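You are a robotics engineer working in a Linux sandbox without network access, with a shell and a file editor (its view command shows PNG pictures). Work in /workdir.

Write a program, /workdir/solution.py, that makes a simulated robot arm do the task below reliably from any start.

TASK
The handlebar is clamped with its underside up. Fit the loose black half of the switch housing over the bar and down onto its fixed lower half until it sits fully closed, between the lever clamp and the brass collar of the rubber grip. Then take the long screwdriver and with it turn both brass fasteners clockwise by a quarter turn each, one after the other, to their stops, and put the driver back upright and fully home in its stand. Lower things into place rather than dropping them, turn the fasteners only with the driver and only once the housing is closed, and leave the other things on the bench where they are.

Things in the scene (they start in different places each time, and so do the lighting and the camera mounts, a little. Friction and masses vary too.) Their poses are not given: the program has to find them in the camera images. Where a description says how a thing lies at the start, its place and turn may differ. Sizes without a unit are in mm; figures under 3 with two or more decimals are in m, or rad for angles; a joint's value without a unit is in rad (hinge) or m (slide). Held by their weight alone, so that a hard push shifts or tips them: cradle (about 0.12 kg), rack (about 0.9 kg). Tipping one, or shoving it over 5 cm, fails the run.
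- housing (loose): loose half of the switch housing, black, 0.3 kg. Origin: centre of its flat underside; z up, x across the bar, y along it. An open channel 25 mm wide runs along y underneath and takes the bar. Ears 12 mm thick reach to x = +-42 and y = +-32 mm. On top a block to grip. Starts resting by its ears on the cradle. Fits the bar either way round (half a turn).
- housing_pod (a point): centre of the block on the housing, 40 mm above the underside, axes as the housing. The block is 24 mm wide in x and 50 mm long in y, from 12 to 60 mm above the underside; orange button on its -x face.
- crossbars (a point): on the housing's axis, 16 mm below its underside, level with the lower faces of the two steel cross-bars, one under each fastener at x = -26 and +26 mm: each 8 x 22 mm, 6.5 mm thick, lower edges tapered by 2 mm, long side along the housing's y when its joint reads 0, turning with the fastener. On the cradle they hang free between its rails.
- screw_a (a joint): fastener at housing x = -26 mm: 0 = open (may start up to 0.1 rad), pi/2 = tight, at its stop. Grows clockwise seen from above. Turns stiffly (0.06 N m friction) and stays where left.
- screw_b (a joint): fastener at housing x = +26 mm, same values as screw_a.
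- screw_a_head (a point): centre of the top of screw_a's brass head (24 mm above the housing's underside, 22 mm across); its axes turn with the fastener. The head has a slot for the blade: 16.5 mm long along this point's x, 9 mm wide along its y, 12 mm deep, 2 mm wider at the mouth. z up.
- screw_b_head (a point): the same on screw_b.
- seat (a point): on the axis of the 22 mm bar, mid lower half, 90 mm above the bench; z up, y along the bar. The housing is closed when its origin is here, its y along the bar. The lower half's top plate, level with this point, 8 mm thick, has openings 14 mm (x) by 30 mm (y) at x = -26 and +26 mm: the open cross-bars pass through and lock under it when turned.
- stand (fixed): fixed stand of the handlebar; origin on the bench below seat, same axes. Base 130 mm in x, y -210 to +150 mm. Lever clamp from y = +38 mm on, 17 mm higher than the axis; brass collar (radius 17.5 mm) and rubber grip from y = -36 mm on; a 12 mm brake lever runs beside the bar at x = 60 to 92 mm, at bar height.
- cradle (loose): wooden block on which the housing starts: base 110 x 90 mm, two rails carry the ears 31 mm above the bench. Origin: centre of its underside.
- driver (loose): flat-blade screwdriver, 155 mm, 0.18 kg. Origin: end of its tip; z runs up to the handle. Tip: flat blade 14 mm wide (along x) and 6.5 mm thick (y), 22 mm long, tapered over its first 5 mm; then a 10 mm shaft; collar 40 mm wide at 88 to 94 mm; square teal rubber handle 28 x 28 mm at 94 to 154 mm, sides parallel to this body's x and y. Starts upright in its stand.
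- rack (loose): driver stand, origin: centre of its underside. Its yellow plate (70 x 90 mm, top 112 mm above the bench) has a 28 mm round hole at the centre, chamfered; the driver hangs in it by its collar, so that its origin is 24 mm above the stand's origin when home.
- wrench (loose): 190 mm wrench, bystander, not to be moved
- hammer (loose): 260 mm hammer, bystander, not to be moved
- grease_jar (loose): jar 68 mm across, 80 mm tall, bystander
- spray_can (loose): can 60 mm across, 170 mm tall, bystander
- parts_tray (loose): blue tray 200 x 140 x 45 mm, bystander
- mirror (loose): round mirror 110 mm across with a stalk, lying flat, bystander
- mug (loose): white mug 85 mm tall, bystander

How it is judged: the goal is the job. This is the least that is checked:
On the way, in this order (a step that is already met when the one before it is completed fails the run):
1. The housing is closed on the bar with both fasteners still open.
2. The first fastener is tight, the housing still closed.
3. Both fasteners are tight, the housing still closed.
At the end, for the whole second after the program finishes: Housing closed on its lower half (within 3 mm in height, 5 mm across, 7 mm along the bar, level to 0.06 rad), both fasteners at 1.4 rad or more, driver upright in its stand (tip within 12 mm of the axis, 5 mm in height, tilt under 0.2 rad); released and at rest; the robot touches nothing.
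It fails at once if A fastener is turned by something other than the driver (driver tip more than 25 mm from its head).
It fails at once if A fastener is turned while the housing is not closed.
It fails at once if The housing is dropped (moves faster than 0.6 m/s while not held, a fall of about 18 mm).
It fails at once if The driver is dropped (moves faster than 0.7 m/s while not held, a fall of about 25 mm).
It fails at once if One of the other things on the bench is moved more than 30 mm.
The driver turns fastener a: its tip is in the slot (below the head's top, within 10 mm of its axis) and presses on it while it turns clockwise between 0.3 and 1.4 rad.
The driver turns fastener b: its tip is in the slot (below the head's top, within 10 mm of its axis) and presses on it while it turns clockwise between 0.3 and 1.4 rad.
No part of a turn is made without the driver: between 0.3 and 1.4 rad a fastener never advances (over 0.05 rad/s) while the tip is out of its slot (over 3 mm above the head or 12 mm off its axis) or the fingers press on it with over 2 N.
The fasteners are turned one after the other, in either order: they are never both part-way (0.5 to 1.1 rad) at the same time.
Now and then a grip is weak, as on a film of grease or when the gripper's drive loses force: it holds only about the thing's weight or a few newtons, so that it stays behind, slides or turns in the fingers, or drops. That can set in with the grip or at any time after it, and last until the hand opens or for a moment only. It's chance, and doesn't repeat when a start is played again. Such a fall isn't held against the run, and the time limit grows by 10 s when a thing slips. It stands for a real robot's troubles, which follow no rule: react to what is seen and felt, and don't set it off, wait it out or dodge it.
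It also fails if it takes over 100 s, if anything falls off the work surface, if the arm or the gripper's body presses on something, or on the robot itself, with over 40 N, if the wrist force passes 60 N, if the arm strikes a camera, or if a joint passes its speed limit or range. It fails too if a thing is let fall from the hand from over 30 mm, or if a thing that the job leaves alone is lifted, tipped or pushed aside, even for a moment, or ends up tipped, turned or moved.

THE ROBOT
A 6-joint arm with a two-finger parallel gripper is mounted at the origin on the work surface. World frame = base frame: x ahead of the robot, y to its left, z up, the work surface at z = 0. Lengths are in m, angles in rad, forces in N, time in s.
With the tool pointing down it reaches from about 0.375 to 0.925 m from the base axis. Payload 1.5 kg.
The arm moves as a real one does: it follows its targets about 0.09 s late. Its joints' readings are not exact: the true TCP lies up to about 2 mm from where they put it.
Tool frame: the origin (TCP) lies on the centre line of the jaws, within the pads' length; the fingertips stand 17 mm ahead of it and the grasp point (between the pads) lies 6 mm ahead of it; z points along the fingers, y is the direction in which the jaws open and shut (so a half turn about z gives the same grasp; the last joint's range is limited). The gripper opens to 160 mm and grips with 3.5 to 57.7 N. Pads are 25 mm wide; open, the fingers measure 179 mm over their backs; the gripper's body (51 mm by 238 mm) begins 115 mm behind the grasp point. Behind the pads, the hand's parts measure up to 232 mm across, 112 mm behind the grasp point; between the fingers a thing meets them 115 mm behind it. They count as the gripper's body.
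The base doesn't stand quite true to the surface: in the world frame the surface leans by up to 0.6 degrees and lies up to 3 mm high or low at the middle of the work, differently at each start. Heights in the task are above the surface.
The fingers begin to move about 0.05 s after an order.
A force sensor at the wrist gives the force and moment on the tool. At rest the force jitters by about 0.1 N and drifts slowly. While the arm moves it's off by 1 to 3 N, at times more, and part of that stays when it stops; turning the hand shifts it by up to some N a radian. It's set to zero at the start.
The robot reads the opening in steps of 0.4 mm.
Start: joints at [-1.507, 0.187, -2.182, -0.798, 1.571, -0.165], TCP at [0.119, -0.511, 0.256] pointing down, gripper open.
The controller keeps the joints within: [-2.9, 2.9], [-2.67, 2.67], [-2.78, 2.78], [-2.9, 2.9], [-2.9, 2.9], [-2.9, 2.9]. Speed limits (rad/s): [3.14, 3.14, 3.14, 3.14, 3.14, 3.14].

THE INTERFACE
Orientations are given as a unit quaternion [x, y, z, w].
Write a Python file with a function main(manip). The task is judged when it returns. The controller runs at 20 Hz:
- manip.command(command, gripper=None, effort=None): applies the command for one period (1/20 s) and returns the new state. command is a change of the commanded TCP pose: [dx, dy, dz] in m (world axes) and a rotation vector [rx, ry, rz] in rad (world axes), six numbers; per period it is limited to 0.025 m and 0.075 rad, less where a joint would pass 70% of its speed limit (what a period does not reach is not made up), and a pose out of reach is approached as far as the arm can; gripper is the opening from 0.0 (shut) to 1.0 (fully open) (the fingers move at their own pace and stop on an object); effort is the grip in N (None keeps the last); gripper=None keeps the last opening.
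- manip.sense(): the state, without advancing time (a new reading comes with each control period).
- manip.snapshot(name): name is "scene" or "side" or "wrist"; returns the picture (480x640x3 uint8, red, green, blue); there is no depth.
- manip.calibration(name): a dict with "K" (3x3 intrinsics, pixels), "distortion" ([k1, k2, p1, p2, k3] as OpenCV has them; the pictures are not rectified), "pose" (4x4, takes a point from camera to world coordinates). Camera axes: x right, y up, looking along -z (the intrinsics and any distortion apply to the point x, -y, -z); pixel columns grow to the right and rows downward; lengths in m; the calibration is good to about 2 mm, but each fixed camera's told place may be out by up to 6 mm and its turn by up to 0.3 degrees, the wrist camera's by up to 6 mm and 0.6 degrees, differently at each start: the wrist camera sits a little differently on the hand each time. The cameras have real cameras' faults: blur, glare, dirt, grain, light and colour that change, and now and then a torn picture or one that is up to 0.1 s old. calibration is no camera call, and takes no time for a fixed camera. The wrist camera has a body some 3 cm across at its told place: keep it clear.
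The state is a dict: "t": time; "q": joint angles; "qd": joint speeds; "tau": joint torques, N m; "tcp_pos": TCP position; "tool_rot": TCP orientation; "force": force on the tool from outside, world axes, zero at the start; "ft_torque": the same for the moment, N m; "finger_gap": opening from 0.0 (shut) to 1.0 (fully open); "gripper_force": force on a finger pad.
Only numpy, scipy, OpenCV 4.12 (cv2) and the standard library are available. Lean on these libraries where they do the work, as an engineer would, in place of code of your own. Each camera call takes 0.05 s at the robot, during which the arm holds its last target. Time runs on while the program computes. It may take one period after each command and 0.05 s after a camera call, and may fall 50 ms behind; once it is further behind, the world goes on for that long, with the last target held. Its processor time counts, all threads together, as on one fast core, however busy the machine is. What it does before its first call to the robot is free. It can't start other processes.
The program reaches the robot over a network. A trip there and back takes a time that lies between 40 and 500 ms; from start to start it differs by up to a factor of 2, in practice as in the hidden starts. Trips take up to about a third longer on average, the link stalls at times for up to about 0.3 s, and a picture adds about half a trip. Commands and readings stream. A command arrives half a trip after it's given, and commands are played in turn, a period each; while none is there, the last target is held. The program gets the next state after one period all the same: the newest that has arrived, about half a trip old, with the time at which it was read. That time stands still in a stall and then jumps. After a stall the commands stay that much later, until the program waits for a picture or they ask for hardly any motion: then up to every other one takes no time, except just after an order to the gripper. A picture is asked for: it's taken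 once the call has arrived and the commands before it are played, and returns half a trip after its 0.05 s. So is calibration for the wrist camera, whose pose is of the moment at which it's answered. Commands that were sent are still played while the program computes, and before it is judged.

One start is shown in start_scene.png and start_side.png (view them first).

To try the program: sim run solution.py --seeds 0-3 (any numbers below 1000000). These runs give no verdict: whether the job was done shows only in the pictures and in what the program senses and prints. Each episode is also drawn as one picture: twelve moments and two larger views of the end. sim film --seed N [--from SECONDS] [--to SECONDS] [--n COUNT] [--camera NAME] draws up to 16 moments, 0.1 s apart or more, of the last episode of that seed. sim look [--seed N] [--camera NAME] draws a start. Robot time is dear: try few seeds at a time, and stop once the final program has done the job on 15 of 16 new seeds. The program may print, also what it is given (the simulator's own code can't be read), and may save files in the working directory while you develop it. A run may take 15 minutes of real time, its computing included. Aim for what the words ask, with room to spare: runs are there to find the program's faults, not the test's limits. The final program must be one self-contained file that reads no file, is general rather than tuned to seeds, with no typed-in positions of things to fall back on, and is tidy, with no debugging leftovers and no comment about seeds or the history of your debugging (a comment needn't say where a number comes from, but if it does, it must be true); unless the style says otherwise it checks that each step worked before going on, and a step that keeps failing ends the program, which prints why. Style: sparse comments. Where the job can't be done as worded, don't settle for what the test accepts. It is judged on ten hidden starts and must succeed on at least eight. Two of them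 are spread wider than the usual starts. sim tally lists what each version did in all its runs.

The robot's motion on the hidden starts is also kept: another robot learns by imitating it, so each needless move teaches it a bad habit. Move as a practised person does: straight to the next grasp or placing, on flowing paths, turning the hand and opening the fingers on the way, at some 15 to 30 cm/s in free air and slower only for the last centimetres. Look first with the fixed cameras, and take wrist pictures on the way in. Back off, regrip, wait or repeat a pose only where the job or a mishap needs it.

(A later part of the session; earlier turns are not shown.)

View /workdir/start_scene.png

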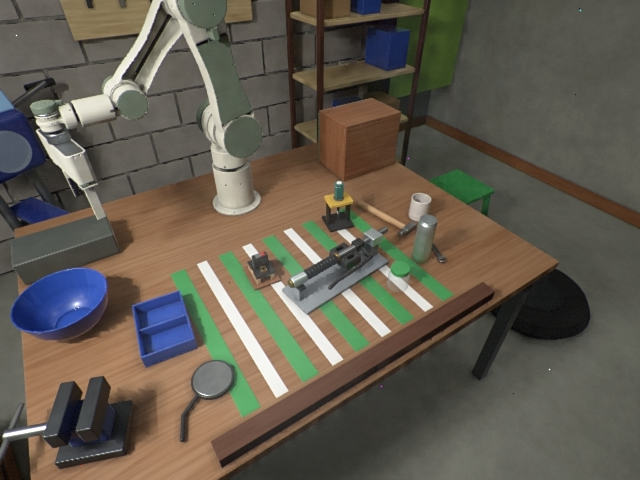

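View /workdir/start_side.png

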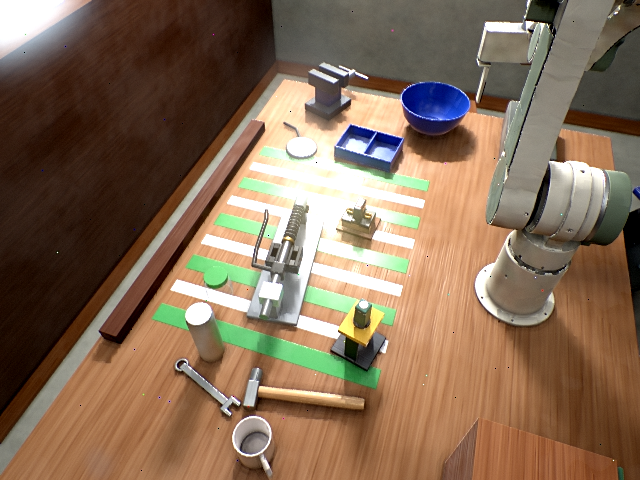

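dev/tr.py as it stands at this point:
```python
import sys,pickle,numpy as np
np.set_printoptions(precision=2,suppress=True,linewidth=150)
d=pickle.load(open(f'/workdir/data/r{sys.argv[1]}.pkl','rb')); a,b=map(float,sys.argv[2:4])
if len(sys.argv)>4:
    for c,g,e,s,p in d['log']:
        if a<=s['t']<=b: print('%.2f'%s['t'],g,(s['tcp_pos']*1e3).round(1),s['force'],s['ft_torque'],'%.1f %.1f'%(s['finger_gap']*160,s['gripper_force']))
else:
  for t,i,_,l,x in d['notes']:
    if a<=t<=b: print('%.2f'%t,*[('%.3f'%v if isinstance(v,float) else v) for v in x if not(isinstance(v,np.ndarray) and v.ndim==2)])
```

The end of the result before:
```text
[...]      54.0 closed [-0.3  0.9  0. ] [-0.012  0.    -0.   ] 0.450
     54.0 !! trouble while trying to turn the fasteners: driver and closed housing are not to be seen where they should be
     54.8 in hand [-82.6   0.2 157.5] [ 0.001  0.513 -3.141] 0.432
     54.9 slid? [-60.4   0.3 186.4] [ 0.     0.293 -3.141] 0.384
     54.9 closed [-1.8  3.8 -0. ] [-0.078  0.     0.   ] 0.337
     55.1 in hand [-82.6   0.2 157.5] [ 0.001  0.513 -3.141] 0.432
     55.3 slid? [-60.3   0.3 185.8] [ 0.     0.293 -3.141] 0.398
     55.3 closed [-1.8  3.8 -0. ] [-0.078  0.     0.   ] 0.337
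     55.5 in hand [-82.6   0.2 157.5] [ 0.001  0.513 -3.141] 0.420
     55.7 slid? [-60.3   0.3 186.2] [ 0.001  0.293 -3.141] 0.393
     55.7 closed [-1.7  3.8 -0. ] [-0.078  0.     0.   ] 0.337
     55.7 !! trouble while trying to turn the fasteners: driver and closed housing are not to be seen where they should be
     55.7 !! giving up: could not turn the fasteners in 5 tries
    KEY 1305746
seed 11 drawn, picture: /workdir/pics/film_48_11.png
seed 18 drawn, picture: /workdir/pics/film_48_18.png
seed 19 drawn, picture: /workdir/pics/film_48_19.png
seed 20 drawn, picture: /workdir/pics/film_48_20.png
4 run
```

```bash
cd /workdir/dev && python3 tr.py 20 23.5 27 raw; cd ..; sim film --seed 20 --from 24 --to 27 --n 16 --camera side; sim --help
```

View /workdir/pics/film_48_20.png

```text
23.52 None [696.8 -84.1 220.5] [-2.44 -0.4   5.82] [-0.15  0.92  0.05] 27.8 45.0
23.56 None [696.8 -84.1 220.5] [-2.56 -0.25  5.54] [-0.16  0.88  0.08] 27.8 45.0
23.58 None [696.8 -84.2 220.5] [-1.87 -0.63  5.  ] [-0.23  0.67  0.07] 27.8 45.0
23.58 None [696.8 -84.2 220.5] [-1.87 -0.63  5.  ] [-0.23  0.67  0.07] 27.8 45.0
23.58 None [696.8 -84.2 220.5] [-1.87 -0.63  5.  ] [-0.23  0.67  0.07] 27.8 45.0
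23.58 None [696.8 -84.2 220.5] [-1.87 -0.63  5.  ] [-0.23  0.67  0.07] 27.8 45.0
23.82 None [697.1 -84.1 220.5] [-1.73 -0.66  5.05] [-0.24  0.7   0.13] 27.8 45.0
23.87 None [697.1 -84.1 220.5] [-1.96 -0.67  5.51] [-0.24  0.79  0.13] 27.8 45.0
23.91 None [697.1 -84.1 220.5] [-2.08 -0.55  5.57] [-0.23  0.8   0.14] 27.8 45.0
23.97 None [697.1 -84.  220.5] [-1.87 -0.56  5.65] [-0.21  0.8   0.17] 27.8 45.0
24.01 None [697.2 -84.  220.5] [-1.98 -0.8   5.62] [-0.2   0.81  0.15] 27.8 45.0
24.06 None [697.2 -84.  220.5] [-1.84 -0.45  5.53] [-0.2   0.8   0.18] 27.8 45.0
24.12 None [697.2 -84.  220.5] [-1.97 -0.76  5.79] [-0.18  0.82  0.2 ] 27.8 45.0
24.16 None [697.2 -84.  220.5] [-2.06 -0.55  6.13] [-0.17  0.9   0.21] 27.8 45.0
24.21 0.19887471867966994 [697.2 -84.  220.5] [-2.15 -0.43  5.78] [-0.14  0.9   0.14] 27.8 45.0
24.27 None [697.2 -83.9 220.5] [-2.54 -0.47  6.19] [-0.1   1.    0.07] 27.8 45.0
24.32 None [697.2 -83.8 220.4] [-2.93 -0.05  6.17] [-0.03  1.13  0.04] 27.8 45.0
24.37 None [697.1 -83.7 220.4] [-3.08 -0.26  6.72] [-0.01  1.25  0.01] 27.8 45.0
24.41 None [697.2 -83.7 220.4] [-2.25 -0.58  4.37] [-0.11  0.74  0.04] 27.8 7.5
24.46 None [697.1 -82.8 219.7] [1.06 0.1  0.05] [ 0.01 -0.06  0.01] 30.5 0.0
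24.52 None [696.  -82.5 218.7] [-0.2   0.35 -1.34] [ 0.04  0.03 -0.01] 31.2 0.0
24.56 None [695.7 -82.4 218.9] [ 0.49  0.19 -0.83] [ 0.04 -0.04 -0.  ] 31.6 0.0
24.62 None [695.  -82.3 220.4] [-0.08  0.35 -1.34] [ 0.04  0.01 -0.  ] 31.6 0.0
24.67 None [695.  -82.2 223.6] [-0.11  0.63 -1.68] [ 0.06  0.   -0.01] 31.6 0.0
24.71 None [695.4 -82.4 227.5] [ 0.16  0.13 -1.15] [ 0.04  0.   -0.01] 31.6 0.0
24.76 None [696.1 -82.6 233.2] [ 0.46  0.47 -0.33] [ 0.03 -0.02 -0.01] 31.6 0.0
24.81 0.0 [696.5 -82.7 238.9] [-0.11  0.15 -0.54] [ 0.03 -0.01 -0.02] 31.6 0.0
24.86 None [696.6 -82.7 244.6] [ 0.18 -0.22 -0.5 ] [ 0.04 -0.01 -0.02] 31.6 0.0
24.92 None [696.5 -82.7 251.2] [ 0.52  0.36 -0.58] [ 0.03 -0.   -0.  ] 31.6 0.0
24.97 None [696.5 -82.7 257.2] [-0.18  0.08 -0.13] [ 0.04 -0.   -0.  ] 31.6 0.0
25.01 None [696.5 -82.7 262.2] [ 0.57 -0.85 -1.01] [ 0.04 -0.04 -0.01] 31.6 0.4
25.06 None [696.3 -82.6 267.7] [-0.52  0.62 -2.76] [0.07 0.03 0.01] 27.4 45.1
25.12 None [695.4 -82.5 273.4] [ 0.58  0.04 -2.29] [ 0.02 -0.06 -0.  ] 27.1 45.0
25.16 None [694.4 -82.3 277.1] [ 0.71 -0.22 -2.29] [ 0.01 -0.07 -0.01] 27.1 45.0
25.21 None [692.6 -81.8 280.8] [ 0.56 -0.19 -1.56] [ 0.01 -0.12 -0.01] 27.1 45.0
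25.27 None [688.4 -80.9 283. ] [ 1.23 -0.57 -1.06] [ 0.01 -0.1   0.  ] 27.4 40.7
25.31 None [684.1 -79.8 283. ] [ 1.3  -0.15 -1.84] [ 0.07 -0.21  0.  ] 27.4 40.4
25.37 None [677.5 -78.6 282. ] [ 1.36  0.1  -3.69] [-0.02 -0.61  0.  ] 27.1 45.1
25.42 None [672.5 -77.8 281.9] [ 1.24 -0.78 -2.4 ] [-0.02 -0.72  0.  ] 27.1 45.2
25.47 None [668.3 -76.9 282.6] [ 5.14 -0.53 -1.81] [ 0.07 -1.88  0.02] 27.1 45.6
25.51 None [665.  -76.3 283.6] [ 7.71 -0.01 -2.38] [-0.04 -2.63  0.05] 27.1 45.8
25.56 None [660.4 -75.8 284.1] [ 7.24  0.09 -3.54] [-0.08 -2.65  0.06] 27.1 45.9
25.60 None [656.4 -75.2 284. ] [ 6.6  -0.03 -2.73] [-0.02 -2.49  0.06] 27.1 45.8
25.66 None [651.5 -74.5 283.2] [ 4.18 -0.   -2.01] [ 0.01 -2.12  0.06] 27.1 45.8
25.71 None [648.6 -74.4 282.2] [ 4.35 -0.06  0.48] [-0.12 -1.75  0.04] 27.1 45.4
25.77 None [646.5 -74.8 279.6] [ 3.86 -0.88  0.35] [-0.34 -1.56  0.01] 27.1 45.2
25.81 None [645.6 -75.  276.9] [ 3.   -1.21  0.45] [-0.41 -1.46  0.  ] 27.1 45.1
25.86 None [645.4 -75.2 273.3] [ 3.27 -1.17  0.57] [-0.47 -1.38 -0.01] 27.1 44.9
25.91 None [645.4 -75.3 269.2] [-4.48  1.   14.25] [-0.    0.53 -0.04] 27.1 45.3
25.97 None [647.7 -77.6 269.2] [-9.15 -0.42 26.33] [-0.56  2.06 -0.15] 27.1 45.0
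26.01 None [649.7 -79.2 269.2] [-12.42  -1.15  36.1 ] [-0.7   2.94 -0.2 ] 27.1 45.2
26.04 None [650.8 -79.9 268.8] [-12.82  -2.04  37.54] [-0.79  2.89 -0.21] 27.1 45.2
26.12 None [652.6 -81.4 268.6] [-18.34  -1.49  47.79] [-0.98  4.06 -0.27] 27.1 45.4
26.17 None [653.3 -82.  268.7] [-18.47  -1.91  49.07] [-1.06  4.13 -0.28] 27.1 45.4
26.21 None [653.5 -82.2 268.7] [-18.81  -1.95  49.39] [-1.11  4.15 -0.29] 27.1 45.4
26.26 None [653.5 -82.3 268.7] [-18.48  -1.96  48.65] [-1.15  4.08 -0.3 ] 27.1 45.3
26.32 None [653.5 -82.2 268.7] [-18.01  -2.03  49.07] [-1.06  4.03 -0.26] 27.1 45.4
26.34 None [653.3 -81.9 268.6] [-16.34  -1.94  47.25] [-0.91  3.73 -0.21] 27.1 45.5
26.42 None [648.6 -78.7 268. ] [-1.47 -2.65  9.8 ] [-0.88 -0.19 -0.15] 27.1 44.6
26.47 None [646.4 -76.8 268. ] [ 1.29 -1.1   4.01] [-0.62 -0.83 -0.08] 27.1 44.7
26.52 None [645.8 -76.2 268.4] [ 1.81 -1.18  4.23] [-0.35 -0.9  -0.04] 27.1 44.9
26.57 None [645.  -75.9 268.5] [ 3.25 -1.33  2.17] [-0.38 -1.26 -0.03] 27.1 44.9
26.60 None [644.1 -75.5 268.8] [ 3.18 -1.31  0.5 ] [-0.3  -1.19 -0.02] 27.1 44.9
26.67 None [642.  -74.8 271.1] [ 3.82 -0.85 -3.38] [-0.29 -1.35 -0.02] 27.1 44.8
26.70 None [641.5 -74.8 273.8] [ 3.29 -0.75 -3.7 ] [-0.21 -1.23 -0.02] 27.1 44.8
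26.77 None [641.9 -75.7 281.5] [ 2.2  -0.65 -1.96] [-0.08 -0.7  -0.01] 27.1 44.8
26.82 None [642.8 -76.9 287. ] [ 1.35 -0.49 -1.82] [-0.04 -0.53 -0.02] 27.1 44.8
26.87 None [643.6 -78.6 291. ] [ 0.53  0.04 -1.2 ] [ 0.03 -0.25 -0.01] 27.1 44.7
26.92 None [644.  -80.6 292.8] [ 0.46 -0.11 -0.87] [ 0.01 -0.21 -0.01] 27.1 44.7
26.96 None [644.1 -82.4 293.1] [ 0.64 -0.13 -1.71] [-0.02 -0.32 -0.02] 27.1 44.7
26.96 None [644.1 -82.4 293.1] [ 0.64 -0.13 -1.71] [-0.02 -0.32 -0.02] 27.1 44.7
picture: /workdir/pics/part_0_20.png
usage: sim [-h] {run,look,film,tally} ...

positional arguments:
  {run,look,film,tally}

options:
  -h, --help            show this help message and exit
```

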